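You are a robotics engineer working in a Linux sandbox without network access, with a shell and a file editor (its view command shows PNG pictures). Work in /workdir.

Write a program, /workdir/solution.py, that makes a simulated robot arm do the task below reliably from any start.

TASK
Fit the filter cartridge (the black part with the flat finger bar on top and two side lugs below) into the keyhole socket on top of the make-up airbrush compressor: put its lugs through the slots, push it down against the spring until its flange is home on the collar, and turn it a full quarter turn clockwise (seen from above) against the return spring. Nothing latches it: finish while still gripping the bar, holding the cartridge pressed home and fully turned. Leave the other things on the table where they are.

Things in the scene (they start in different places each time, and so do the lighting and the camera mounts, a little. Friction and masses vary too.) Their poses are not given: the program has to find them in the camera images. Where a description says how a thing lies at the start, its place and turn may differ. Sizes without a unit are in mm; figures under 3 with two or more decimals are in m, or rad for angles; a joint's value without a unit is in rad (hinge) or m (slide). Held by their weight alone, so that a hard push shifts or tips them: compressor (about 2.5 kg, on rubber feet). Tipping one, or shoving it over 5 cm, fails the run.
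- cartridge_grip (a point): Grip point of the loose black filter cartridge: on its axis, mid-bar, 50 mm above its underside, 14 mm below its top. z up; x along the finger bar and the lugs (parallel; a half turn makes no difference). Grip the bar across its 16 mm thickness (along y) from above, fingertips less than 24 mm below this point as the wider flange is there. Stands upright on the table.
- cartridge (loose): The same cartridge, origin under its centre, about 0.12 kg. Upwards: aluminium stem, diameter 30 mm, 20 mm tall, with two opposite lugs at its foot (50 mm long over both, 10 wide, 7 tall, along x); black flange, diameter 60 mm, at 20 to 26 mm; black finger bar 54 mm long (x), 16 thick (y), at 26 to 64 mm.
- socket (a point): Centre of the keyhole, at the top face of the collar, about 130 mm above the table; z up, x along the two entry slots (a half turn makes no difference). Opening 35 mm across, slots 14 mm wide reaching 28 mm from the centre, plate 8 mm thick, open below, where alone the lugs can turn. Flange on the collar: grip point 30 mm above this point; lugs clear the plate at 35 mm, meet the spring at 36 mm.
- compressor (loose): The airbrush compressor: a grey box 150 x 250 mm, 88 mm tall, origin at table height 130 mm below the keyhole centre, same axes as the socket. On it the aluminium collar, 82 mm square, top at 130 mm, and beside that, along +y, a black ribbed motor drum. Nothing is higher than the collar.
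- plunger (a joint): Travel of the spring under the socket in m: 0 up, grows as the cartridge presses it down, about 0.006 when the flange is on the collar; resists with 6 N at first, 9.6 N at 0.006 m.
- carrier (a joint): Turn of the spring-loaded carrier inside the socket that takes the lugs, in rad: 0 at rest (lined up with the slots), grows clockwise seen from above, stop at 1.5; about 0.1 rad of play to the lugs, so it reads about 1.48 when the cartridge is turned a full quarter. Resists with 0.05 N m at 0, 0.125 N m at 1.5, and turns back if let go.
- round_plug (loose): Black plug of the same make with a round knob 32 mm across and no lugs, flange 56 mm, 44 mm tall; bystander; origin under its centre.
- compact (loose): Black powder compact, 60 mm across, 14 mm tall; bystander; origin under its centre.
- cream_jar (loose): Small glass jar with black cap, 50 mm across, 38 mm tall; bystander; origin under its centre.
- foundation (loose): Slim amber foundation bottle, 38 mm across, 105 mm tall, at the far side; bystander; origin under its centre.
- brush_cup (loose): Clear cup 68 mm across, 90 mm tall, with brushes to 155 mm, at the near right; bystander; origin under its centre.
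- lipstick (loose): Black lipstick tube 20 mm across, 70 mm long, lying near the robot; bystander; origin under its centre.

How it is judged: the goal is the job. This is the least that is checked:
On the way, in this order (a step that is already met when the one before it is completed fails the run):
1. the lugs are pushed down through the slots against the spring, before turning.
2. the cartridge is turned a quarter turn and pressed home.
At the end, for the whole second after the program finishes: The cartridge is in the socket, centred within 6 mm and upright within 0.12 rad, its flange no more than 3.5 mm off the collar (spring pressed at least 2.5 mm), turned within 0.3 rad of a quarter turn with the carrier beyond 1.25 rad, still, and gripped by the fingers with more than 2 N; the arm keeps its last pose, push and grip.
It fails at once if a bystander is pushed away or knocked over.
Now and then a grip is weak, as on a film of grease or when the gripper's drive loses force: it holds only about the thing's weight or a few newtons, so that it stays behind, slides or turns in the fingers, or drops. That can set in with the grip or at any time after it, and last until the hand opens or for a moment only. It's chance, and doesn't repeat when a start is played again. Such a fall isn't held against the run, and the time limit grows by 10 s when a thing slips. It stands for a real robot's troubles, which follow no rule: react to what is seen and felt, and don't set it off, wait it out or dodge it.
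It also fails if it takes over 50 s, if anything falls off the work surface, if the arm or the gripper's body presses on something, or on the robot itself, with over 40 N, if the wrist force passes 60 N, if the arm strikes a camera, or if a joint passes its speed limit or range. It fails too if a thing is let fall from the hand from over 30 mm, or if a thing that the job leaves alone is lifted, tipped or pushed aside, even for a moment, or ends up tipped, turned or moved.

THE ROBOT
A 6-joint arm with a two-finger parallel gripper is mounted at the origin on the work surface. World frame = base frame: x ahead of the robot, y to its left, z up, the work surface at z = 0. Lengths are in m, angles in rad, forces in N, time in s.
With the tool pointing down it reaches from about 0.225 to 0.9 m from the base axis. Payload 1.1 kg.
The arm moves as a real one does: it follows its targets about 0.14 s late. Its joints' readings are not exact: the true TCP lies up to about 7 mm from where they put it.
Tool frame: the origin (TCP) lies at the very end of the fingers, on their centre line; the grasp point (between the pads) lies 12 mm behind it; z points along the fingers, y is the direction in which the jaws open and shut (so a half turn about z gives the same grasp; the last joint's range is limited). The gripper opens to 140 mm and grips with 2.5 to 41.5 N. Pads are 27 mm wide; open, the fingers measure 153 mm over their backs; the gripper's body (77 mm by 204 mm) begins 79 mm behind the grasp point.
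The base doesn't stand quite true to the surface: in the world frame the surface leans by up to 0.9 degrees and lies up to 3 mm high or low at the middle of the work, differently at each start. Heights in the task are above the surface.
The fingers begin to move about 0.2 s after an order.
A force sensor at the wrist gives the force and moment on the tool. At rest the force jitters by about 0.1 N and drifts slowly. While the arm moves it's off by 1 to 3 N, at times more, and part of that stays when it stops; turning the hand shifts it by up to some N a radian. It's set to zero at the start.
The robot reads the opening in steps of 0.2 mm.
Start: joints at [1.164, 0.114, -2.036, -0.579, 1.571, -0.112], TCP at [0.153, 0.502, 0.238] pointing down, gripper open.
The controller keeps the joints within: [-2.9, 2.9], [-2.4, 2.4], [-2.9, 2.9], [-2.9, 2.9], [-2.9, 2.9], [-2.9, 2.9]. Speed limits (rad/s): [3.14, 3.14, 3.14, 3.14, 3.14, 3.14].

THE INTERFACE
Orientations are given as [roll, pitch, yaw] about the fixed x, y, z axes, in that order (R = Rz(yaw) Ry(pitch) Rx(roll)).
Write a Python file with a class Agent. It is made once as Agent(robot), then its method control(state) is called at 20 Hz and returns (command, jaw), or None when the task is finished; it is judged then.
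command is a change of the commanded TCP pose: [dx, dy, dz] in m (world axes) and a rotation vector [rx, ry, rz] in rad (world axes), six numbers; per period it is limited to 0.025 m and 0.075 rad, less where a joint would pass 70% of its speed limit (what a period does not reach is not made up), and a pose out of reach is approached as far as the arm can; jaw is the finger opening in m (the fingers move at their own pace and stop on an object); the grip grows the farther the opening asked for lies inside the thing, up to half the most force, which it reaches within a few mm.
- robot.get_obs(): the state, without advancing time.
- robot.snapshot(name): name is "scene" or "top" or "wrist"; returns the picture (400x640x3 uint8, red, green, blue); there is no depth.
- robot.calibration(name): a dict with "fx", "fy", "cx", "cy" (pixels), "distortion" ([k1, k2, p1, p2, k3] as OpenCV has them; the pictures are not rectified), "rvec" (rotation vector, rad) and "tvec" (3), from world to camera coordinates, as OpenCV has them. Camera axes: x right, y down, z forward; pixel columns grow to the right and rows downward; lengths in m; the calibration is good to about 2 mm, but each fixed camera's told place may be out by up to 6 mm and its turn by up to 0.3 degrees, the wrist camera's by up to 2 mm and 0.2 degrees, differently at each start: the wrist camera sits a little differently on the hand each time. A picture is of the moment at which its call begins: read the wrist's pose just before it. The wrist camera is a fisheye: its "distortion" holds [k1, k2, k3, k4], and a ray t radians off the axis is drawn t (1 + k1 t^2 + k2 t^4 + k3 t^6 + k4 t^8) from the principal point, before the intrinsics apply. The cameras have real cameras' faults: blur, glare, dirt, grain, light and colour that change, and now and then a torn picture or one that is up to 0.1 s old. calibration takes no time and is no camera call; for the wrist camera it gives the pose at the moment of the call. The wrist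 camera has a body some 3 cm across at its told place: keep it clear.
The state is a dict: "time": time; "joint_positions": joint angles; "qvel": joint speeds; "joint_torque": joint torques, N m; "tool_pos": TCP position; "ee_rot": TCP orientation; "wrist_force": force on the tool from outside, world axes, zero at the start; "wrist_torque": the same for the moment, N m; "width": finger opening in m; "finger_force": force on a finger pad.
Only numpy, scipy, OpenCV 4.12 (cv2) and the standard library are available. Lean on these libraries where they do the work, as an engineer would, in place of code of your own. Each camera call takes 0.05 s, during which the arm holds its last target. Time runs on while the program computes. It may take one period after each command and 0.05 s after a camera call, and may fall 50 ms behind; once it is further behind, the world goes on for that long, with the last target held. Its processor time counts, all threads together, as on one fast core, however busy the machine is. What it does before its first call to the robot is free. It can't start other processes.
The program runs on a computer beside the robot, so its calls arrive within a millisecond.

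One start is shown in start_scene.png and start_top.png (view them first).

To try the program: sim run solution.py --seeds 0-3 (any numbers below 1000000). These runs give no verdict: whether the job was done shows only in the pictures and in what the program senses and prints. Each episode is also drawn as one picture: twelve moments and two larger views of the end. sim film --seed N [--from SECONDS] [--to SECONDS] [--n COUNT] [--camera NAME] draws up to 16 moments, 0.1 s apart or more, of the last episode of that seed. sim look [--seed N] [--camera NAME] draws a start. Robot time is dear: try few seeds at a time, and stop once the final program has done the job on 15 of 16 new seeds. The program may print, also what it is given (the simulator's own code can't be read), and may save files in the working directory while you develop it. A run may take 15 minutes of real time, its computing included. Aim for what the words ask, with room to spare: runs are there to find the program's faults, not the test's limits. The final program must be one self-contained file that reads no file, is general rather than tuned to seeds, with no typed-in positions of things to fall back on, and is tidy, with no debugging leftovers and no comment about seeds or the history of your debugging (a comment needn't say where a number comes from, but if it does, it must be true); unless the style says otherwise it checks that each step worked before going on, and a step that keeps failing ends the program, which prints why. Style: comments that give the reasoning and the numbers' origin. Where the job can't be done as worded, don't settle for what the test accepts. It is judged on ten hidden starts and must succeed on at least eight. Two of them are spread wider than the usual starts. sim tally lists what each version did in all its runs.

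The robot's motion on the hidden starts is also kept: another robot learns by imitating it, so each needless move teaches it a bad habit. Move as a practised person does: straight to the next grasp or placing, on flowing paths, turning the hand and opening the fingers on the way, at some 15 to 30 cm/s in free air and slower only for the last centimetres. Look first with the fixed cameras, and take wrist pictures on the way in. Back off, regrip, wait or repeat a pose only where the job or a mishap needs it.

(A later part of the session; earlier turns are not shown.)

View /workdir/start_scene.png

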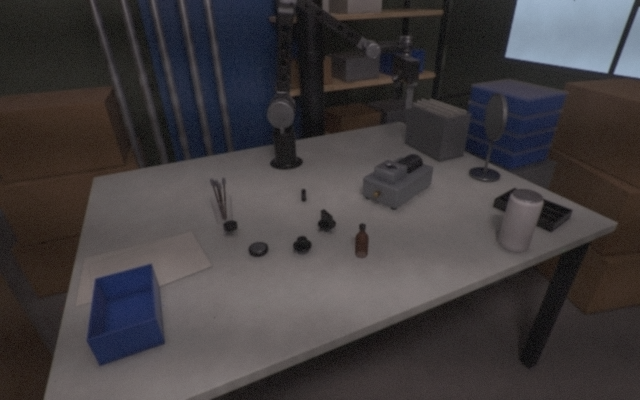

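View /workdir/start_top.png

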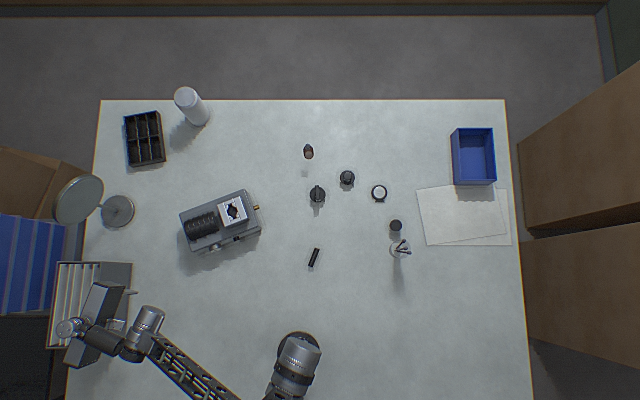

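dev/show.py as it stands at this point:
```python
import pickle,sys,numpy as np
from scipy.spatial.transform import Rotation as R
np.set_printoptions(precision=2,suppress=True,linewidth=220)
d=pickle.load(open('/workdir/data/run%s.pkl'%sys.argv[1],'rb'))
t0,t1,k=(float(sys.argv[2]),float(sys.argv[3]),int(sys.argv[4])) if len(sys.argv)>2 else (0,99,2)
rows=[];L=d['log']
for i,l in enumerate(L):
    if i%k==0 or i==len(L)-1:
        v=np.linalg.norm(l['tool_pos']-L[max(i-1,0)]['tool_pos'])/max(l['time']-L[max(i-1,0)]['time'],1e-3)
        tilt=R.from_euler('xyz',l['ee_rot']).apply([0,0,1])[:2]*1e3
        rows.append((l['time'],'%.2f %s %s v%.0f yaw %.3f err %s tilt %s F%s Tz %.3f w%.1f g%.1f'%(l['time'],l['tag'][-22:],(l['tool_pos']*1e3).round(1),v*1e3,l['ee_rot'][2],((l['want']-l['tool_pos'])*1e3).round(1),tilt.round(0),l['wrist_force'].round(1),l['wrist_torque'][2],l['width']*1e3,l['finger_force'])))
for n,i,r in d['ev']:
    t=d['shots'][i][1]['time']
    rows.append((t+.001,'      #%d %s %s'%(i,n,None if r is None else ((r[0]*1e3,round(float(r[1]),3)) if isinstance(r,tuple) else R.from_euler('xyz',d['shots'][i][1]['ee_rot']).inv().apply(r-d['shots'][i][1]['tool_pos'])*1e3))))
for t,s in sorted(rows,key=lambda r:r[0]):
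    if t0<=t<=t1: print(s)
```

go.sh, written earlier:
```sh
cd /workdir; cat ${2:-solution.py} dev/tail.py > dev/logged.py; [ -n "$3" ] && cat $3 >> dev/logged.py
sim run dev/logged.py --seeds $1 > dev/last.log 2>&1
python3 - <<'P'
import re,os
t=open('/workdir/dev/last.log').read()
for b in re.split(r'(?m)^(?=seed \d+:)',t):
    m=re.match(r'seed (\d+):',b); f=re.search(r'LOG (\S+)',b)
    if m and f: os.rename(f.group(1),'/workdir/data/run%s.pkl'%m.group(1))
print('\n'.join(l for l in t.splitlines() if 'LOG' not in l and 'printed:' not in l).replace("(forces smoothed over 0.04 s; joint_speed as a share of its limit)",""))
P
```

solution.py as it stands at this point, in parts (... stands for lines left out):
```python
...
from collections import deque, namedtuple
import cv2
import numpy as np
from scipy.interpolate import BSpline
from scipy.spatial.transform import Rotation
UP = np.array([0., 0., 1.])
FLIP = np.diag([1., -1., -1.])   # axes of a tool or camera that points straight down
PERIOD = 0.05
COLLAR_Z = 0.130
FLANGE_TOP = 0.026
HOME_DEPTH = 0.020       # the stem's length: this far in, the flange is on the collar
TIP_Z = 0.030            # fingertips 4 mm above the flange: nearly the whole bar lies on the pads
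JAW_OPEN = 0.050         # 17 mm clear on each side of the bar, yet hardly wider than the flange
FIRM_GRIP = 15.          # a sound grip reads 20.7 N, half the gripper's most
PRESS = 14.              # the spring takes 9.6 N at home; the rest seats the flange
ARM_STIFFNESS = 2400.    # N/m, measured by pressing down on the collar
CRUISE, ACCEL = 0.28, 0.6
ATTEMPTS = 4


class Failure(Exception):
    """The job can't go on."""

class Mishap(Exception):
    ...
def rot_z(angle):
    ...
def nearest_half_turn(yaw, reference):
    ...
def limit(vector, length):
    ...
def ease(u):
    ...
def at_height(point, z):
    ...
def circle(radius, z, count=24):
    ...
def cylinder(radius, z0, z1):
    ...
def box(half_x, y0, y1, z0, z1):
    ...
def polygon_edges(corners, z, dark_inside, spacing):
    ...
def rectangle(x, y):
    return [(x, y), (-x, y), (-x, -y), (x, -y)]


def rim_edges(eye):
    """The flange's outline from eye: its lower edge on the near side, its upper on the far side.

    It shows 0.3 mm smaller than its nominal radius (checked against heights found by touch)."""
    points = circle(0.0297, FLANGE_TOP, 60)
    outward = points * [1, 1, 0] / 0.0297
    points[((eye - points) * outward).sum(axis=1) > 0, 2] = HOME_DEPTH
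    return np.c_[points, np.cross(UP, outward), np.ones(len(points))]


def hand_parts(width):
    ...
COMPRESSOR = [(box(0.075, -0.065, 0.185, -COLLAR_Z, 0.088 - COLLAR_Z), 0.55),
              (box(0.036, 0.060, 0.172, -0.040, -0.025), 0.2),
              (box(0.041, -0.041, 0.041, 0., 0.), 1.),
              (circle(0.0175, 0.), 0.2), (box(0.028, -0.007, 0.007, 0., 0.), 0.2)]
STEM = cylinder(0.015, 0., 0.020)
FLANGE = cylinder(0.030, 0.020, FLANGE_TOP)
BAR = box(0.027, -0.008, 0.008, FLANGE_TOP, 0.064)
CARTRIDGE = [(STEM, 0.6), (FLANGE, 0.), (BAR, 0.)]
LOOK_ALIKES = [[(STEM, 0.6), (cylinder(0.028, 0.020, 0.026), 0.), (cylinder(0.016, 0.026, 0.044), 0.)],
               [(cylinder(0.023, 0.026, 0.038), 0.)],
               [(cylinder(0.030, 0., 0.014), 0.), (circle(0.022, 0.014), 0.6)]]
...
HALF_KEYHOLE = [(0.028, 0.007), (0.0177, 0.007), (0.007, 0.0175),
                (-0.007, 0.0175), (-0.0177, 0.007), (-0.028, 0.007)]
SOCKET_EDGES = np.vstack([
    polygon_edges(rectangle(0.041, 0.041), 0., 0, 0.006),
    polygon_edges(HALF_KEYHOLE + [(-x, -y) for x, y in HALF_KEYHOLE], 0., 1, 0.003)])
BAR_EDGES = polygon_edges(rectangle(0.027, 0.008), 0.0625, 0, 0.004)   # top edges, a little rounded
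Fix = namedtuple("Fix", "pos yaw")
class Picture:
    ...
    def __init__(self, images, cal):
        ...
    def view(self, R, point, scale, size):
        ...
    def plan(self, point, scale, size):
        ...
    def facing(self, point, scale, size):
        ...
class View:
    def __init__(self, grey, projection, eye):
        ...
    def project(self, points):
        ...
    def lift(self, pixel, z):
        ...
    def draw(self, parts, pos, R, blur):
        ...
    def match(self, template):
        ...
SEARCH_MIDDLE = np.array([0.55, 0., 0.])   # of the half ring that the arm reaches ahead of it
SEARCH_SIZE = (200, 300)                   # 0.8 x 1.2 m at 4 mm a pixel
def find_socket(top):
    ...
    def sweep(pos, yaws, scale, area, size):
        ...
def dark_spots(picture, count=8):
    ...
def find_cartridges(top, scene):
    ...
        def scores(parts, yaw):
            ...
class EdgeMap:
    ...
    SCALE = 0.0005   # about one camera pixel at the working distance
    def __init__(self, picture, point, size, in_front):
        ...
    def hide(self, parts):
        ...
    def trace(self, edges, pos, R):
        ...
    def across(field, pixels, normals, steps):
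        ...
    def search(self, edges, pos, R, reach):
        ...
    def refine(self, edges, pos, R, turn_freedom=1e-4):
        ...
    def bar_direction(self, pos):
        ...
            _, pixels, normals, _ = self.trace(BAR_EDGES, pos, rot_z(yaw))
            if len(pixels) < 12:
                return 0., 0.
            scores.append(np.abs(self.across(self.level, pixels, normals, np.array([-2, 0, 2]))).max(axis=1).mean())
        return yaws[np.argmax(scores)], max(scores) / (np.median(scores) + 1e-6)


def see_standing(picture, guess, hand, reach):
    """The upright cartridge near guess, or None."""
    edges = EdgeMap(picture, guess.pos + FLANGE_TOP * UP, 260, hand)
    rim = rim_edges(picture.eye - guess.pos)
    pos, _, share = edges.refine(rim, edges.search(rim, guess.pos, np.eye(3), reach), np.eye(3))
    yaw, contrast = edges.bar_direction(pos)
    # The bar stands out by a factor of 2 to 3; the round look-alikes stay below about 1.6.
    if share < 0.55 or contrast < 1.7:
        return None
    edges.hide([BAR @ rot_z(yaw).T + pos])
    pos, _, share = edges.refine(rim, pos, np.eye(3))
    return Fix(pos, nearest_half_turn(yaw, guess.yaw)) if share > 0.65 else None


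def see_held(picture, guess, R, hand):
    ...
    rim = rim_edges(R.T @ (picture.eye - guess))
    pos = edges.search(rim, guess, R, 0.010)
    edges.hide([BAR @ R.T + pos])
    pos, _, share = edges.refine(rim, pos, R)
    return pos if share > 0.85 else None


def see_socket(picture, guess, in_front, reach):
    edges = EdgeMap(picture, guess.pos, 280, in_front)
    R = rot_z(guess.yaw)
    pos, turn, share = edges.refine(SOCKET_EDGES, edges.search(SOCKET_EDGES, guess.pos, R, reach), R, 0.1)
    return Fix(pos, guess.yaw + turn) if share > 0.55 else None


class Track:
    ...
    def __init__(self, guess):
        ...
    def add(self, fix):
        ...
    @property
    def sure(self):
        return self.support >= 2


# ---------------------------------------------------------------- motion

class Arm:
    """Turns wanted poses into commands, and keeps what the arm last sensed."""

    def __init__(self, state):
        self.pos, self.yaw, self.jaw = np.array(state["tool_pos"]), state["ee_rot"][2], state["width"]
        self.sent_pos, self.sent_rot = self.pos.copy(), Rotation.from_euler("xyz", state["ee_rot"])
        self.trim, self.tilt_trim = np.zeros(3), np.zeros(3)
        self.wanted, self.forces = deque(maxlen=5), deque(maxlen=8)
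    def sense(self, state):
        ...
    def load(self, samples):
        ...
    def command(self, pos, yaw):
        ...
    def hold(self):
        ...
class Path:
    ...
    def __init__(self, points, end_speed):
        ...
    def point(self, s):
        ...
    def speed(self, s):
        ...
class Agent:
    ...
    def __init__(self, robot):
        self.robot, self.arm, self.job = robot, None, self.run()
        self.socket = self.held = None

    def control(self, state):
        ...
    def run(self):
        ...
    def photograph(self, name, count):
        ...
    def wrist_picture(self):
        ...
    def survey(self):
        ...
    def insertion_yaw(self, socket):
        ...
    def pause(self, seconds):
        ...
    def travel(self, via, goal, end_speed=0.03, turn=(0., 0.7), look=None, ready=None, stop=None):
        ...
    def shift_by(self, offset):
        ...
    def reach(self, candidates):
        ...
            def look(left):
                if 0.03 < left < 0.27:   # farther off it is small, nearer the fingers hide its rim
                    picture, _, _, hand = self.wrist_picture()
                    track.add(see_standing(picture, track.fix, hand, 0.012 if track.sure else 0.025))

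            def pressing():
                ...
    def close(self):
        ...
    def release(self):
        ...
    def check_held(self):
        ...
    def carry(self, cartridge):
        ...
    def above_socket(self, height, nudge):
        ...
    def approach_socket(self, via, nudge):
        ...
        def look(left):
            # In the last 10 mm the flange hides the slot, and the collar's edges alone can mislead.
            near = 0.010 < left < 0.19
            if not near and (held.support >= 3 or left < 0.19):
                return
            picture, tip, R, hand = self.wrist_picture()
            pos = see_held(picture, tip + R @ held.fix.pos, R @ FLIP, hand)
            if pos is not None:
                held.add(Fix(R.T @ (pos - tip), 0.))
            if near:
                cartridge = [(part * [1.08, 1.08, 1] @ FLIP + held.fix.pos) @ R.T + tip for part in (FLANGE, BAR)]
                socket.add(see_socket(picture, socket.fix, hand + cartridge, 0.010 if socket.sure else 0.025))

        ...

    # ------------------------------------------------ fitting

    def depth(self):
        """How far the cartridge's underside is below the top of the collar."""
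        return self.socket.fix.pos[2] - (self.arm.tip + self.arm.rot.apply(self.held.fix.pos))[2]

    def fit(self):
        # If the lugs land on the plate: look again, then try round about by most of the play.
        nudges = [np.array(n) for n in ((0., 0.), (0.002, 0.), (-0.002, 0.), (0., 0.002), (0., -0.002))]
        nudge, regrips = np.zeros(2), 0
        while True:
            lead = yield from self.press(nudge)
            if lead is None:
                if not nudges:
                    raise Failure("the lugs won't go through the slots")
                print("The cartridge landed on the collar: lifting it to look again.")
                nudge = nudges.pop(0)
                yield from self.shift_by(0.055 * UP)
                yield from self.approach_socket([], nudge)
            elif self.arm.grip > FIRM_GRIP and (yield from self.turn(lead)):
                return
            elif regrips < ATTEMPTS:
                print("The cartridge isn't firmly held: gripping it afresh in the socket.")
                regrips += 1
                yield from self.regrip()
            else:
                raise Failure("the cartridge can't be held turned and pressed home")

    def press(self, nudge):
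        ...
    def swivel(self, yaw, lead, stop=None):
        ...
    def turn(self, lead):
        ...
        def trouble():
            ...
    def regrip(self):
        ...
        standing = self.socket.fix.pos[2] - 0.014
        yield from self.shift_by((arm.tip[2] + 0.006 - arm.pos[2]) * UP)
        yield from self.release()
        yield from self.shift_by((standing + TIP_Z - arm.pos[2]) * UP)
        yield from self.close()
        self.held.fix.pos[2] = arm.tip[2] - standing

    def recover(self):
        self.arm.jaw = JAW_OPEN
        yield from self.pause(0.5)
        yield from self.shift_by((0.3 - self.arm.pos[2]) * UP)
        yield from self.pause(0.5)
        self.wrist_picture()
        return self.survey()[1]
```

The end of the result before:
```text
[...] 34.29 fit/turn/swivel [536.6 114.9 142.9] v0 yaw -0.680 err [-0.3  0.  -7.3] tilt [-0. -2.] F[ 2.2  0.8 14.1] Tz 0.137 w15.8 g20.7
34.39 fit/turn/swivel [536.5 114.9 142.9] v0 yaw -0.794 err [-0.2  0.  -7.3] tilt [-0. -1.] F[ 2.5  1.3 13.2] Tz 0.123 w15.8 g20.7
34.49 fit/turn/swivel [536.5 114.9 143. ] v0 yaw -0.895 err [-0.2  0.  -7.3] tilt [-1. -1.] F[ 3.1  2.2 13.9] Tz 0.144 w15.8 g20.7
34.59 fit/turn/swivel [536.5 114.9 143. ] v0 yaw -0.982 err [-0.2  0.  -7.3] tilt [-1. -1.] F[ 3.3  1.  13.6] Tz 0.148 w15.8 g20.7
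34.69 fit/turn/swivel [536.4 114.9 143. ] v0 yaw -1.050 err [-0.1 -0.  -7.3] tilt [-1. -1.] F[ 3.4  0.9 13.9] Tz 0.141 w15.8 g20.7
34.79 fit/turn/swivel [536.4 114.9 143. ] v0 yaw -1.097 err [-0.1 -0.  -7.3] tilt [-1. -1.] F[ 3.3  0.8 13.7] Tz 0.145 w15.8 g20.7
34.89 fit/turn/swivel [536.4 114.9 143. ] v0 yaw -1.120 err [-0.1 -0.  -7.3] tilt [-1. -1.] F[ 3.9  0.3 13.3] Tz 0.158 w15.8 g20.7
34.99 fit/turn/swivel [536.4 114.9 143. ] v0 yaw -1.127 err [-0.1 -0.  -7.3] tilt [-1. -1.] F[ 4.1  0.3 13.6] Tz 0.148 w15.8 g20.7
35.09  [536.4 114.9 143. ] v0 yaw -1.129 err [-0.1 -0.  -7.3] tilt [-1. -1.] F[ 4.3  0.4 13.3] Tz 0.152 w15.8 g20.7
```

```bash
cd /workdir; python3 - <<'E'
s=open('solution.py').read()
a=s.index('    def fit(self):'); b=s.index('    def recover(self):')
s=s[:a]+'''    def push(self):
        """Upward force and anticlockwise moment from the socket, over the readings in free air."""
        return (self.arm.load(2) - self.free)[[2, 5]]

    def fit(self):
        # If the lugs land on the plate: look again, then try round about by most of the play.
        nudges = [np.array(n) for n in ((0., 0.), (0.002, 0.), (-0.002, 0.), (0., 0.002), (0., -0.002))]
        nudge, regrips = np.zeros(2), 0
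        self.free = self.arm.load(4)
        while True:
            if not (yield from self.press(nudge)):
                if not nudges:
                    raise Failure("the lugs won't go through the slots")
                print("The cartridge landed on the collar: lifting it to look again.")
                nudge = nudges.pop(0)
                yield from self.shift_by(0.055 * UP)
                yield from self.approach_socket([], nudge)
            elif self.arm.grip > FIRM_GRIP and (yield from self.turn()):
                return
            elif regrips < ATTEMPTS:
                print("The cartridge isn't firmly held: gripping it afresh in the socket.")
                regrips += 1
                yield from self.regrip()
            else:
                raise Failure("the cartridge can't be held turned and pressed home")

    def press(self, nudge):
        """Lower the lugs through the slots and press the flange home. False if it stops short."""
        arm, heights = self.arm, deque(maxlen=4)
        for _ in range(100):
            self.check_held()
            force = self.push()[0]
            heights.append(arm.tip[2])
            # The spring is only met 14 mm down, so a force well before that comes from the plate.
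            if force > 5. and self.depth() < 0.007:
                return False
            if force > PRESS - 2. and len(heights) == 4 and heights[0] - heights[-1] < 0.0003:
                return self.depth() > HOME_DEPTH - 0.005
            goal = self.above_socket(0., nudge)
            yield arm.command(at_height(goal.pos, arm.pos[2] - feed_speed(force) * PERIOD), goal.yaw)
        return False

    def swivel(self, yaw, stop=None):
        """Turn about the cartridge's own axis, keeping up the press. The jaws centre the bar, so
        that axis is off the tool's only along the bar."""
        arm, first, home = self.arm, self.arm.yaw, self.arm.tip[2]
        offset = np.array([self.held.fix.pos[0], 0., 0.])
        axis = arm.pos + rot_z(first) @ offset
        count = int(np.ceil(abs(yaw - first) * 1.5 / 0.068)) + 1   # peaks just under the rate limit
        for i in range(1, count + 7):                              # and 0.3 s for the arm to catch up
            self.check_held()
            if stop and stop():
                return False
            # Turning shifts the force reading by some newtons, so a high one is given 5 N of
            # grace, and the press also grows whenever the spring is felt to lift the hand.
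            force = self.push()[0]
            feed = feed_speed(min(force, max(PRESS, force - 5.))) + 0.003 * (arm.tip[2] > home + 0.0005)
            angle = first + ease(i / count) * (yaw - first)
            yield arm.command(at_height(axis - rot_z(angle) @ offset, arm.pos[2] - feed * PERIOD), angle)
        return True

    def turn(self):
        """The quarter turn, clockwise from above. If it doesn't come off, turn back to the slots."""
        arm = self.arm
        slots, home = self.socket.fix.yaw, arm.tip[2]

        def trouble():
            # Four times the spring's moment is a jam; a bar that twists in the jaws prises them apart.
            return self.push()[1] > 0.5 or arm.grip < FIRM_GRIP or arm.width > 0.018

        if (yield from self.swivel(slots - np.pi / 2, trouble)):
            # The return spring pushes back with 0.125 N m only if the lugs took the carrier along.
            force, moment = self.push()
            if moment > 0.06 and force > 8. and arm.tip[2] < home + 0.0015:
                return True
        yield from self.swivel(slots)
        return False

    def regrip(self):
        """Ease off until the cartridge just stands on the spring, and grip it there afresh."""
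        arm = self.arm
        standing = self.socket.fix.pos[2] - 0.014
        for _ in range(30):
            if self.push()[0] < 4.:
                break
            yield arm.command(arm.pos + 0.015 * PERIOD * UP, arm.yaw)
        yield from self.release()
        yield from self.shift_by((standing + TIP_Z - arm.pos[2]) * UP)
        yield from self.close()
        self.held.fix.pos[2] = arm.tip[2] - standing

'''+s[b:]
s=s.replace('''class Arm:
''','''def feed_speed(force):
    """How fast to lower the target, given the force felt. The arm lags by about 0.17 s and gives
    2 to 4 N a millimetre, so the feed has to be slow by the time the flange lands."""
    return np.interp(force, [1., 5., 9., 11., PRESS, PRESS + 10.], [0.030, 0.018, 0.008, 0.003, 0., -0.005])


class Arm:
''')
s=s.replace("ARM_STIFFNESS = 2400.    # N/m, measured by pressing down on the collar\n","")
s=s.replace("self.socket = self.held = None","self.socket = self.held = self.free = None")
s=s.replace("0.0297","0.0296").replace("0.3 mm smaller","0.4 mm smaller")
open('solution.py','w').write(s)
E
cat > dev/summ.py <<'E'
import pickle,sys,numpy as np
from scipy.spatial.transform import Rotation as R
np.set_printoptions(precision=1,suppress=True,linewidth=220)
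a,b=(sys.argv[1].split('-')*2)[:2] if '-' not in sys.argv[1] else sys.argv[1].split('-')
for s in range(int(a),int(b)+1):
    try: d=pickle.load(open('/workdir/data/run%d.pkl'%s,'rb'))
    except Exception: print(s,'no log'); continue
    L=d['log']; l=L[-1]; out='%d t=%.1f '%(s,l['time'])
    for n in ('see_standing','see_held','see_socket'):
        e=[r is not None for m,i,r in d['ev'] if m==n]; out+='%s %d/%d '%(n[4:8],sum(e),len(e))
    if l['held'] is not None:
        Rt=R.from_euler('xyz',l['ee_rot']); c=l['tool_pos']+Rt.apply(l['held'])
        P=[x for x in L if 'press' in x['tag']]
        ent=[x for x in P if (x['socket'][0]-x['tool_pos'])[2]+x['held'][2]<.012]
        lat=max([np.linalg.norm((x['wrist_force']-ent[0]['wrist_force'])[:2]) for x in ent]+[0])
        out+='held %s off %s turn %.3f F %s Tz %.3f w %.1f g %.1f entrylat %.1f'%(l['held']*1e3,(c-l['socket'][0])*1e3,(l['socket'][1]-l['ee_rot'][2])%np.pi,l['wrist_force'],l['wrist_torque'][2],l['width']*1e3,l['finger_force'],lat)
    w=[x for x in L if x['jaw']==0 and 14<x['width']*1e3<19 and x['finger_force']<17]
    if len(w)>1: out+=' WEAK %.2f-%.2f %s g%.1f'%(w[1]['time'],w[-1]['time'],w[1]['tag'],np.median([x['finger_force'] for x in w]))
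    print(out)
E
bash dev/go.sh 0-3; python3 dev/summ.py 0-3; python3 dev/show.py 1 8.5 20 2;  python3 dev/show.py 0 4.4 8 1
```

```text
seed 0: ran (12.78 s, 0.08 s of it while the program computed)
  peaks : {'wrist_N': 18.02, 'joint_speed': 0.54}
seed 1: ran (12.89 s, 0.09 s of it while the program computed)
  peaks : {'wrist_N': 15.69, 'joint_speed': 0.42}
seed 2: ran (12.79 s, 0.09 s of it while the program computed)
  peaks : {'wrist_N': 17.03, 'joint_speed': 0.42}
seed 3: ran (12.88 s, 0.08 s of it while the program computed)
  peaks : {'wrist_N': 21.22, 'joint_speed': 0.42}
seed 0 drawn, picture: /workdir/pics/film_30_0.png
seed 1 drawn, picture: /workdir/pics/film_30_1.png
seed 2 drawn, picture: /workdir/pics/film_30_2.png
seed 3 drawn, picture: /workdir/pics/film_30_3.png
4 run
0 t=11.5 stan 8/8 held 10/10 sock 3/7 held [ 0.1 -0.4 26.7] off [  1.9  -0.6 -21.6] turn 1.569 F [ 8.9 -0.6 12.2] Tz 0.286 w 15.8 g 23.4 entrylat 2.1
1 t=11.6 stan 7/7 held 7/12 sock 7/7 held [-0.3 -2.1 31.2] off [  3.6  -0.3 -20.6] turn 1.566 F [6.8 8.3 9.9] Tz 0.201 w 15.8 g 20.8 entrylat 1.0 WEAK 5.39-5.39 carry/approach_socket/travel g15.5
2 t=11.5 stan 6/7 held 6/13 sock 7/7 held [ 0.7 -0.2 30.1] off [  2.9  -0.2 -23.5] turn 1.569 F [ 8.7  4.1 13.4] Tz 0.292 w 15.8 g 23.4 entrylat 1.5
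3 t=11.6 stan 5/7 held 6/11 sock 7/7 held [-1.1 -0.6 28. ] off [  2.1  -0.2 -19.5] turn 1.567 F [ 5.4  3.2 14. ] Tz 0.143 w 16.0 g 22.3 entrylat 1.0
8.54 fit/press [536.6 115.4 161.7] v31 yaw 0.439 err [ 0.  -0.4 -6.7] tilt [0. 0.] F[-0.7  0.4 -1.6] Tz -0.001 w15.8 g20.8
8.64 fit/press [536.6 115.4 158.6] v30 yaw 0.439 err [ 0.1 -0.4 -6.6] tilt [-0. -0.] F[-0.7  0.  -1.1] Tz -0.001 w15.8 g20.8
8.74 fit/press [536.6 115.4 155.6] v30 yaw 0.439 err [ 0.1 -0.4 -6.6] tilt [-0. -0.] F[-0.4 -0.4 -1.5] Tz -0.003 w15.8 g20.7
8.84 fit/press [536.6 115.4 152.6] v30 yaw 0.439 err [ 0.1 -0.4 -6.6] tilt [-0. -0.] F[-0.2 -0.6 -1. ] Tz -0.005 w15.8 g20.7
8.94 fit/press [536.6 115.4 149.6] v30 yaw 0.439 err [ 0.1 -0.4 -6.6] tilt [-0. -0.] F[-1.  -0.1 -1.5] Tz -0.008 w15.8 g20.8
9.04 fit/press [538.1 115.6 148.2] v21 yaw 0.440 err [-1.5 -0.5 -7.4] tilt [5. 1.] F[-0.8 -0.3  4.3] Tz 0.022 w15.8 g20.7
9.14 fit/press [538.4 115.5 145.9] v26 yaw 0.439 err [-1.7 -0.4 -6.6] tilt [5. 1.] F[-0.5  1.   5.8] Tz 0.014 w15.8 g20.8
9.24 fit/press [538.4 115.4 144. ] v16 yaw 0.439 err [-1.7 -0.4 -5.9] tilt [5. 1.] F[-0.5  1.1  6.9] Tz 0.011 w15.8 g20.8
9.34 fit/press [538.6 115.3 143.1] v7 yaw 0.439 err [-1.9 -0.3 -5.9] tilt [6. 1.] F[-2.2 -0.1 11. ] Tz 0.029 w15.8 g20.8
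9.44 fit/press [539.1 115.3 143. ] v4 yaw 0.439 err [-2.4 -0.3 -5.9] tilt [8. 1.] F[-2.5  0.1 12.6] Tz 0.038 w15.8 g20.8
9.54 fit/turn/swivel [539.2 115.3 143. ] v0 yaw 0.439 err [-2.5 -0.3 -5.9] tilt [8. 1.] F[-2.   0.2 13.1] Tz 0.038 w15.8 g20.8
9.64 fit/turn/swivel [539.1 115.3 143. ] v0 yaw 0.435 err [-2.5 -0.3 -5.9] tilt [8. 1.] F[-1.8  0.2 13. ] Tz 0.045 w15.8 g20.8
9.74 fit/turn/swivel [538.9 115.3 142.9] v5 yaw 0.414 err [-2.2 -0.3 -5.7] tilt [7. 1.] F[-0.5  0.5 13.9] Tz 0.034 w15.8 g20.8
9.84 fit/turn/swivel [538.4 115.3 142.8] v4 yaw 0.370 err [-1.8 -0.3 -5.7] tilt [5. 1.] F[-0.3  0.9 13.9] Tz 0.039 w15.8 g20.8
9.94 fit/turn/swivel [538.  115.3 142.7] v4 yaw 0.305 err [-1.3 -0.4 -5.7] tilt [3. 1.] F[ 0.7  2.3 10.9] Tz 0.075 w15.8 g20.8
10.04 fit/turn/swivel [537.7 115.3 142.7] v3 yaw 0.222 err [-1.  -0.4 -5.9] tilt [2. 1.] F[ 1.9  2.4 11.6] Tz 0.092 w15.8 g20.8
10.14 fit/turn/swivel [537.5 115.3 142.7] v1 yaw 0.123 err [-0.8 -0.5 -6. ] tilt [2. 1.] F[ 1.7  2.8 11.8] Tz 0.085 w15.8 g20.8
10.24 fit/turn/swivel [537.5 115.4 142.7] v1 yaw 0.011 err [-0.8 -0.5 -6.1] tilt [1. 1.] F[ 0.8  4.4 12.9] Tz 0.114 w15.8 g20.8
10.34 fit/turn/swivel [537.4 115.3 142.7] v1 yaw -0.109 err [-0.7 -0.6 -6.2] tilt [1. 1.] F[ 1.8  3.8 11.8] Tz 0.105 w15.8 g20.8
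10.44 fit/turn/swivel [537.3 115.3 142.7] v1 yaw -0.236 err [-0.6 -0.5 -6.3] tilt [1. 1.] F[ 0.6  5.  13. ] Tz 0.119 w15.8 g20.8
10.54 fit/turn/swivel [537.2 115.3 142.7] v1 yaw -0.365 err [-0.5 -0.6 -6.4] tilt [1. 1.] F[ 0.5  5.1 11.1] Tz 0.120 w15.8 g20.8
10.64 fit/turn/swivel [537.1 115.3 142.7] v0 yaw -0.494 err [-0.5 -0.6 -6.6] tilt [1. 0.] F[ 1.4  5.4 11.2] Tz 0.140 w15.8 g20.8
10.74 fit/turn/swivel [537.1 115.2 142.7] v1 yaw -0.619 err [-0.5 -0.6 -6.7] tilt [1. 0.] F[ 1.8  6.7 11.2] Tz 0.135 w15.8 g20.8
10.84 fit/turn/swivel [537.1 115.1 142.7] v1 yaw -0.737 err [-0.6 -0.5 -6.9] tilt [ 1. -0.] F[ 1.4  7.3 12. ] Tz 0.146 w15.8 g20.8
10.94 fit/turn/swivel [537.2 115.2 142.8] v1 yaw -0.845 err [-0.6 -0.6 -7. ] tilt [ 1. -0.] F[ 2.8  8.5 12.9] Tz 0.160 w15.8 g20.8
11.04 fit/turn/swivel [537.2 115.3 142.8] v1 yaw -0.939 err [-0.6 -0.6 -7.1] tilt [1. 0.] F[ 2.5  7.6 12.4] Tz 0.163 w15.8 g20.8
11.14 fit/turn/swivel [537.2 115.4 142.8] v1 yaw -1.017 err [-0.7 -0.7 -7.3] tilt [1. 0.] F[ 5.3  9.2 10.4] Tz 0.176 w15.8 g20.8
11.24 fit/turn/swivel [537.3 115.4 142.9] v1 yaw -1.075 err [-0.7 -0.8 -7.5] tilt [1. 1.] F[ 6.2 10.1 10.7] Tz 0.182 w15.8 g20.8
11.34 fit/turn/swivel [537.3 115.4 142.9] v0 yaw -1.110 err [-0.8 -0.8 -7.8] tilt [1. 1.] F[ 6.8 10.2 10.3] Tz 0.185 w15.8 g20.8
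11.44 fit/turn/swivel [537.3 115.3 142.9] v1 yaw -1.123 err [-0.8 -0.7 -8. ] tilt [1. 0.] F[ 6.7  8.  10.3] Tz 0.200 w15.8 g20.8
11.54 fit/turn/swivel [537.3 115.3 142.9] v0 yaw -1.127 err [-0.8 -0.7 -8.3] tilt [1. 0.] F[ 6.9  8.5 10.2] Tz 0.212 w15.8 g20.8
11.59  [537.3 115.3 142.9] v0 yaw -1.127 err [-0.8 -0.7 -8.3] tilt [1. 0.] F[6.8 8.3 9.9] Tz 0.201 w15.8 g20.8
4.43 reach/travel [ 466.7 -230.4   39.6] v61 yaw 0.457 err [ 0.   0.4 -9.6] tilt [0. 0.] F[-0.  -0.1 -0.1] Tz 0.008 w50.1 g0.0
4.48 reach/travel [ 466.9 -230.2   37. ] v53 yaw 0.457 err [-0.2  0.1 -8.4] tilt [0. 0.] F[ 0.5  0.1 -0.5] Tz -0.004 w50.1 g0.0
4.53 close [ 467.  -229.9   34.7] v47 yaw 0.457 err [-0.3 -0.1 -6.1] tilt [0. 0.] F[ 0.8  0.4 -0.6] Tz -0.016 w50.1 g0.0
4.58 close [ 467.1 -229.7   32.6] v42 yaw 0.458 err [-0.4 -0.3 -4. ] tilt [0. 0.] F[ 0.8 -0.3 -0.3] Tz -0.006 w50.1 g0.0
4.63 close [ 467.1 -229.5   31. ] v32 yaw 0.458 err [-0.4 -0.5 -2.4] tilt [0. 0.] F[-1.8  1.6  8.8] Tz 0.009 w50.1 g5.7
4.68 close [ 467.9 -229.9   31. ] v18 yaw 0.458 err [-1.2 -0.1 -2.4] tilt [ 3. -2.] F[-1.8 -0.   9.5] Tz 0.014 w50.1 g4.5
4.73 close [ 468.1 -230.    31. ] v4 yaw 0.458 err [-1.4 -0.  -2.4] tilt [ 4. -2.] F[-1.   0.2  8.9] Tz 0.003 w50.1 g4.4
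4.78 close [ 468.2 -229.9   31. ] v3 yaw 0.458 err [-1.5 -0.1 -2.4] tilt [ 4. -2.] F[-0.3  1.1  7.6] Tz 0.009 w45.3 g4.0
4.83 close [ 468.2 -229.9   31. ] v1 yaw 0.458 err [-1.5 -0.2 -2.4] tilt [ 4. -2.] F[-0.2  1.1  7.3] Tz -0.005 w36.6 g3.7
4.88 close [ 468.3 -230.2   31.1] v7 yaw 0.458 err [-1.6  0.2 -2.5] tilt [ 4. -3.] F[ 0.5 -1.4  5.2] Tz -0.010 w26.3 g4.3
4.93 close [ 468.3 -230.2   31.1] v1 yaw 0.458 err [-1.6  0.2 -2.5] tilt [ 4. -3.] F[ 0.5 -1.   7.3] Tz -0.008 w15.8 g11.1
4.98 close [ 468.3 -230.2   31.1] v1 yaw 0.458 err [-1.6  0.1 -2.5] tilt [ 4. -3.] F[ 0.5 -0.1  6.5] Tz -0.005 w15.8 g25.1
5.03 approach_socket/travel [ 468.3 -230.2   31.1] v0 yaw 0.458 err [-1.6  0.2 -1. ] tilt [ 4. -3.] F[ 0.3 -0.3  6.8] Tz -0.004 w15.8 g25.1
5.08 approach_socket/travel [ 468.3 -230.2   31.1] v0 yaw 0.458 err [-1.3 -0.   8.3] tilt [ 4. -3.] F[ 1.  -0.7  7.3] Tz -0.001 w15.8 g25.2
      #12 see_held [-1.02 -0.3  30.79]
5.18 approach_socket/travel [ 467.6 -229.7   31.1] v9 yaw 0.459 err [-0.3 -0.5 14.5] tilt [ 1. -1.] F[ 1.4 -1.3  2.1] Tz -0.019 w15.8 g24.9
5.23 approach_socket/travel [ 466.1 -228.7   31.5] v36 yaw 0.459 err [ 1.4 -0.5 32.2] tilt [-5.  2.] F[ 0.9 -1.1 -2.7] Tz 0.008 w15.8 g24.4
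      #13 see_held [-1.03 -0.26 30.79]
5.33 approach_socket/travel [ 464.6 -227.7   39.3] v80 yaw 0.459 err [ 3.2 -0.6 34.9] tilt [-9.  5.] F[ 0.7 -0.4 -1.9] Tz -0.007 w15.8 g24.4
5.38 approach_socket/travel [ 464.3 -227.5   45. ] v115 yaw 0.459 err [ 4.1  3.2 55.8] tilt [-10.   6.] F[ 0.4  0.1 -3.1] Tz -0.008 w15.8 g24.4
      #14 see_held [-0.94 -0.25 30.72]
5.48 approach_socket/travel [ 464.8 -227.7   63.8] v188 yaw 0.458 err [ 4.1  6.3 50.2] tilt [-7.  4.] F[ 0.1 -1.6 -0.3] Tz -0.006 w15.8 g24.4
5.53 approach_socket/travel [ 465.1 -227.3   73.3] v190 yaw 0.457 err [ 4.4  9.4 53.8] tilt [-7.  4.] F[ 1.1 -1.4 -1.8] Tz -0.005 w15.8 g24.4
5.58 approach_socket/travel [ 464.6 -225.    85.3] v245 yaw 0.457 err [ 5.7 11.5 54.5] tilt [-11.   7.] F[-0.7 -0.5 -1.8] Tz -0.001 w15.8 g24.4
5.63 approach_socket/travel [ 465.3 -222.5  100.4] v306 yaw 0.456 err [ 5.7 14.3 51.8] tilt [-10.   6.] F[-1.3  0.4 -1.6] Tz 0.001 w15.8 g24.4
5.68 approach_socket/travel [ 466.8 -219.8  115.9] v317 yaw 0.451 err [ 5.3 17.6 48.3] tilt [-6.  4.] F[1.8 0.8 0.9] Tz -0.005 w15.8 g24.4
5.73 approach_socket/travel [ 467.9 -216.1  130.3] v298 yaw 0.441 err [ 5.2 21.  45.4] tilt [-4.  2.] F[ 2.1 -1.6  0.9] Tz 0.006 w15.8 g24.4
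5.78 approach_socket/travel [ 468.8 -211.4  143.4] v279 yaw 0.424 err [ 5.7 24.3 43. ] tilt [-3.  2.] F[ 1.1 -2.8  0.2] Tz 0.003 w15.8 g24.4
5.83 approach_socket/travel [ 469.5 -205.8  155.7] v270 yaw 0.400 err [ 6.3 27.6 40.8] tilt [-4.  2.] F[ 1.2 -2.2 -1.6] Tz -0.003 w15.8 g24.4
5.88 approach_socket/travel [ 470.5 -199.4  167.3] v267 yaw 0.370 err [ 6.9 30.9 38.3] tilt [-4.  2.] F[ 0.6 -2.4  0.7] Tz -0.010 w15.8 g24.4
5.93 approach_socket/travel [ 471.6 -192.1  178.5] v267 yaw 0.333 err [ 7.4 34.1 35.4] tilt [-4.  2.] F[ 2.5 -0.2  0.7] Tz 0.005 w15.8 g24.4
5.98 approach_socket/travel [ 473.  -183.9  189. ] v268 yaw 0.290 err [ 7.9 37.2 32. ] tilt [-4.  2.] F[ 1.9 -0.4  0.1] Tz 0.000 w15.8 g24.4
6.03 approach_socket/travel [ 474.5 -174.8  198.7] v268 yaw 0.243 err [ 8.3 40.  28.5] tilt [-3.  1.] F[ 0.9 -1.  -0.4] Tz -0.007 w15.8 g24.4
6.08 approach_socket/travel [ 476.1 -164.8  207.5] v268 yaw 0.192 err [ 8.6 42.3 24.8] tilt [-3.  1.] F[ 0.7  0.4 -1.2] Tz -0.012 w15.8 g24.4
6.13 approach_socket/travel [ 477.8 -154.1  215.4] v268 yaw 0.138 err [ 8.9 44.3 21.1] tilt [-3.  1.] F[-0.7 -1.1 -0.7] Tz -0.003 w15.8 g24.4
6.18 approach_socket/travel [ 479.7 -142.8  222.3] v268 yaw 0.081 err [ 9.1 45.8 17.5] tilt [-3.  1.] F[-0.2 -1.1  0.9] Tz 0.011 w15.8 g24.4
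6.23 approach_socket/travel [ 481.6 -130.9  228.2] v268 yaw 0.023 err [ 9.3 47.  14.2] tilt [-3.  1.] F[-1.1 -1.8 -0.4] Tz -0.002 w15.8 g24.4
6.28 approach_socket/travel [ 483.5 -118.6  233.1] v268 yaw -0.035 err [ 9.5 47.9 11. ] tilt [-3.  1.] F[-1.8 -1.4 -0.4] Tz -0.021 w15.8 g24.4
6.33 approach_socket/travel [ 485.5 -106.   237. ] v268 yaw -0.094 err [ 9.6 48.5  8.2] tilt [-3.  1.] F[-1.3 -2.2  0.8] Tz -0.003 w15.8 g24.4
6.38 approach_socket/travel [487.6 -93.1 240.1] v268 yaw -0.151 err [ 9.7 49.   5.6] tilt [-3.  1.] F[ 0.4 -1.5 -1.2] Tz -0.006 w15.8 g24.4
6.43 approach_socket/travel [489.6 -80.  242.4] v268 yaw -0.207 err [ 9.7 49.2  3.3] tilt [-3.  1.] F[-0.9 -1.1 -2. ] Tz -0.017 w15.8 g24.4
6.48 approach_socket/travel [491.7 -66.9 244. ] v268 yaw -0.259 err [ 9.8 49.4  1.7] tilt [-3.  1.] F[-1.1 -1.8 -1.4] Tz -0.013 w15.8 g24.4
6.53 approach_socket/travel [493.8 -53.6 244.9] v269 yaw -0.308 err [ 9.8 49.5  0.6] tilt [-4.  1.] F[-1.3 -2.6 -1.1] Tz -0.014 w15.8 g24.4
6.58 approach_socket/travel [495.8 -40.4 245.7] v269 yaw -0.353 err [ 9.9 49.5 -0.5] tilt [-3.  1.] F[-0.9 -2.5 -1.7] Tz -0.009 w15.8 g24.4
6.63 approach_socket/travel [497.9 -27.1 246.1] v269 yaw -0.392 err [ 9.9 49.6 -1.3] tilt [-3.  1.] F[ 0.2 -1.2 -1.4] Tz -0.021 w15.8 g24.4
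6.68 approach_socket/travel [500.1 -13.8 246.2] v269 yaw -0.425 err [ 9.9 49.6 -1.8] tilt [-3.  1.] F[ 3.1 -1.5 -0.1] Tz -0.018 w15.8 g24.4
6.73 approach_socket/travel [502.1  -0.5 246. ] v269 yaw -0.452 err [12.1 64.  -3.7] tilt [-3.  1.] F[-0.  -1.8 -0.7] Tz -0.019 w15.8 g24.4
      #15 see_held [ 0.26 -0.31 26.9 ]
      #15 see_socket None
6.83 approach_socket/travel [505.7  24.  245.1] v248 yaw -0.479 err [10.6 53.2 -4.3] tilt [-4.  1.] F[ 1.3 -1.2 -0.5] Tz -0.008 w15.8 g24.4
6.88 approach_socket/travel [507.1  34.5 244.5] v210 yaw -0.488 err [13.4 70.4 -7.6] tilt [-5.  1.] F[ 1.1 -3.1  0.8] Tz -0.019 w15.8 g24.4
      #16 see_held [ 0.14 -0.33 27.38]
      #16 see_socket None
6.98 approach_socket/travel [511.6  61.9 242.5] v279 yaw -0.492 err [10.8 55.6 -8.2] tilt [-5.  1.] F[ 1.2  0.1 -0.5] Tz -0.005 w15.8 g24.4
7.03 approach_socket/travel [513.4  74.1 241.2] v247 yaw -0.494 err [ 12.3  65.4 -13.8] tilt [-5.  1.] F[ 1.3 -3.9 -0.5] Tz -0.011 w15.8 g24.4
      #17 see_held [-0.04 -0.25 27.86]
      #17 see_socket None
7.13 approach_socket/travel [517.9 102.3 237.2] v289 yaw -0.493 err [  8.8  44.2 -13.8] tilt [-5.  1.] F[-0.2  0.7  0.2] Tz -0.013 w15.8 g24.4
7.18 approach_socket/travel [519.7 114.1 234.7] v244 yaw -0.494 err [  8.3  39.5 -21. ] tilt [-5.  1.] F[-0.4 -1.   0.2] Tz -0.009 w15.8 g24.4
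      #18 see_held [-0.23 -0.23 28.56]
      #18 see_socket None
7.28 approach_socket/travel [522.9 136.5 227.4] v238 yaw -0.492 err [  5.   17.2 -17.5] tilt [-5.  1.] F[ 0.9  0.4 -2.1] Tz -0.025 w15.8 g24.4
7.33 approach_socket/travel [523.9 143.3 223.7] v156 yaw -0.492 err [  2.4   9.2 -22.9] tilt [-5.  1.] F[ 1.1 -0.8 -1. ] Tz -0.007 w15.8 g24.4
      #19 see_held [ 0.09 -0.33 27.04]
      #19 see_socket (array([522.87, 150.13, 141.42]), -0.496)
7.43 approach_socket/travel [526.2 151.4 215.1] v120 yaw -0.492 err [ -1.3   0.1 -16.1] tilt [-3.  1.] F[ 0.5  0.6 -1.6] Tz -0.012 w15.8 g24.4
7.48 approach_socket/travel [526.5 152.5 211.1] v83 yaw -0.493 err [ -2.6  -1.6 -19.8] tilt [-3.  1.] F[ 0.9  0.2 -1.1] Tz -0.003 w15.8 g24.4
      #20 see_held [ 0.23 -0.38 26.07]
      #20 see_socket (array([522.11, 150.43, 139.27]), -0.502)
7.58 approach_socket/travel [524.4 152.2 202.4] v89 yaw -0.494 err [ -1.2  -1.7 -13.8] tilt [-5.  1.] F[ 1.1 -1.1 -2.4] Tz -0.010 w15.8 g24.4
7.63 approach_socket/travel [523.6 152.1 199.4] v64 yaw -0.495 err [ -0.8  -1.7 -16.9] tilt [-4.  1.] F[ 0.1 -0.9 -1.3] Tz -0.008 w15.8 g24.4
      #21 see_held [ 0.01 -0.5  26.85]
      #21 see_socket (array([522.24, 150.2 , 138.4 ]), -0.496)
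7.73 approach_socket/travel [522.5 151.5 192.5] v70 yaw -0.496 err [  0.1  -1.3 -12.5] tilt [-3.  1.] F[ 0.1 -0.3 -1.4] Tz -0.026 w15.8 g24.4
7.78 approach_socket/travel [522.1 151.2 189.6] v60 yaw -0.497 err [  0.3  -1.1 -11.7] tilt [-3.  1.] F[ 0.8 -0.4 -1.5] Tz -0.019 w15.8 g24.4
7.83 approach_socket/travel [522.1 151.  186.5] v62 yaw -0.497 err [  0.2  -1.  -10.5] tilt [-2.  1.] F[ 0.7 -0.5 -1. ] Tz -0.010 w15.8 g24.4
7.88 approach_socket/travel [521.9 150.8 183.2] v66 yaw -0.497 err [ 0.3 -0.8 -8.8] tilt [-3.  1.] F[ 0.7 -0.6 -0.7] Tz -0.016 w15.8 g24.4
7.93 fit/press [521.7 150.6 180.2] v59 yaw -0.498 err [ 0.5 -0.6 -7.4] tilt [-3.  1.] F[ 0.5  0.2 -1.1] Tz -0.012 w15.8 g24.4
7.98 fit/press [521.6 150.4 177.9] v47 yaw -0.498 err [ 0.5 -0.5 -6.5] tilt [-3.  1.] F[-0.1 -1.3 -1.7] Tz -0.020 w15.8 g24.4
```

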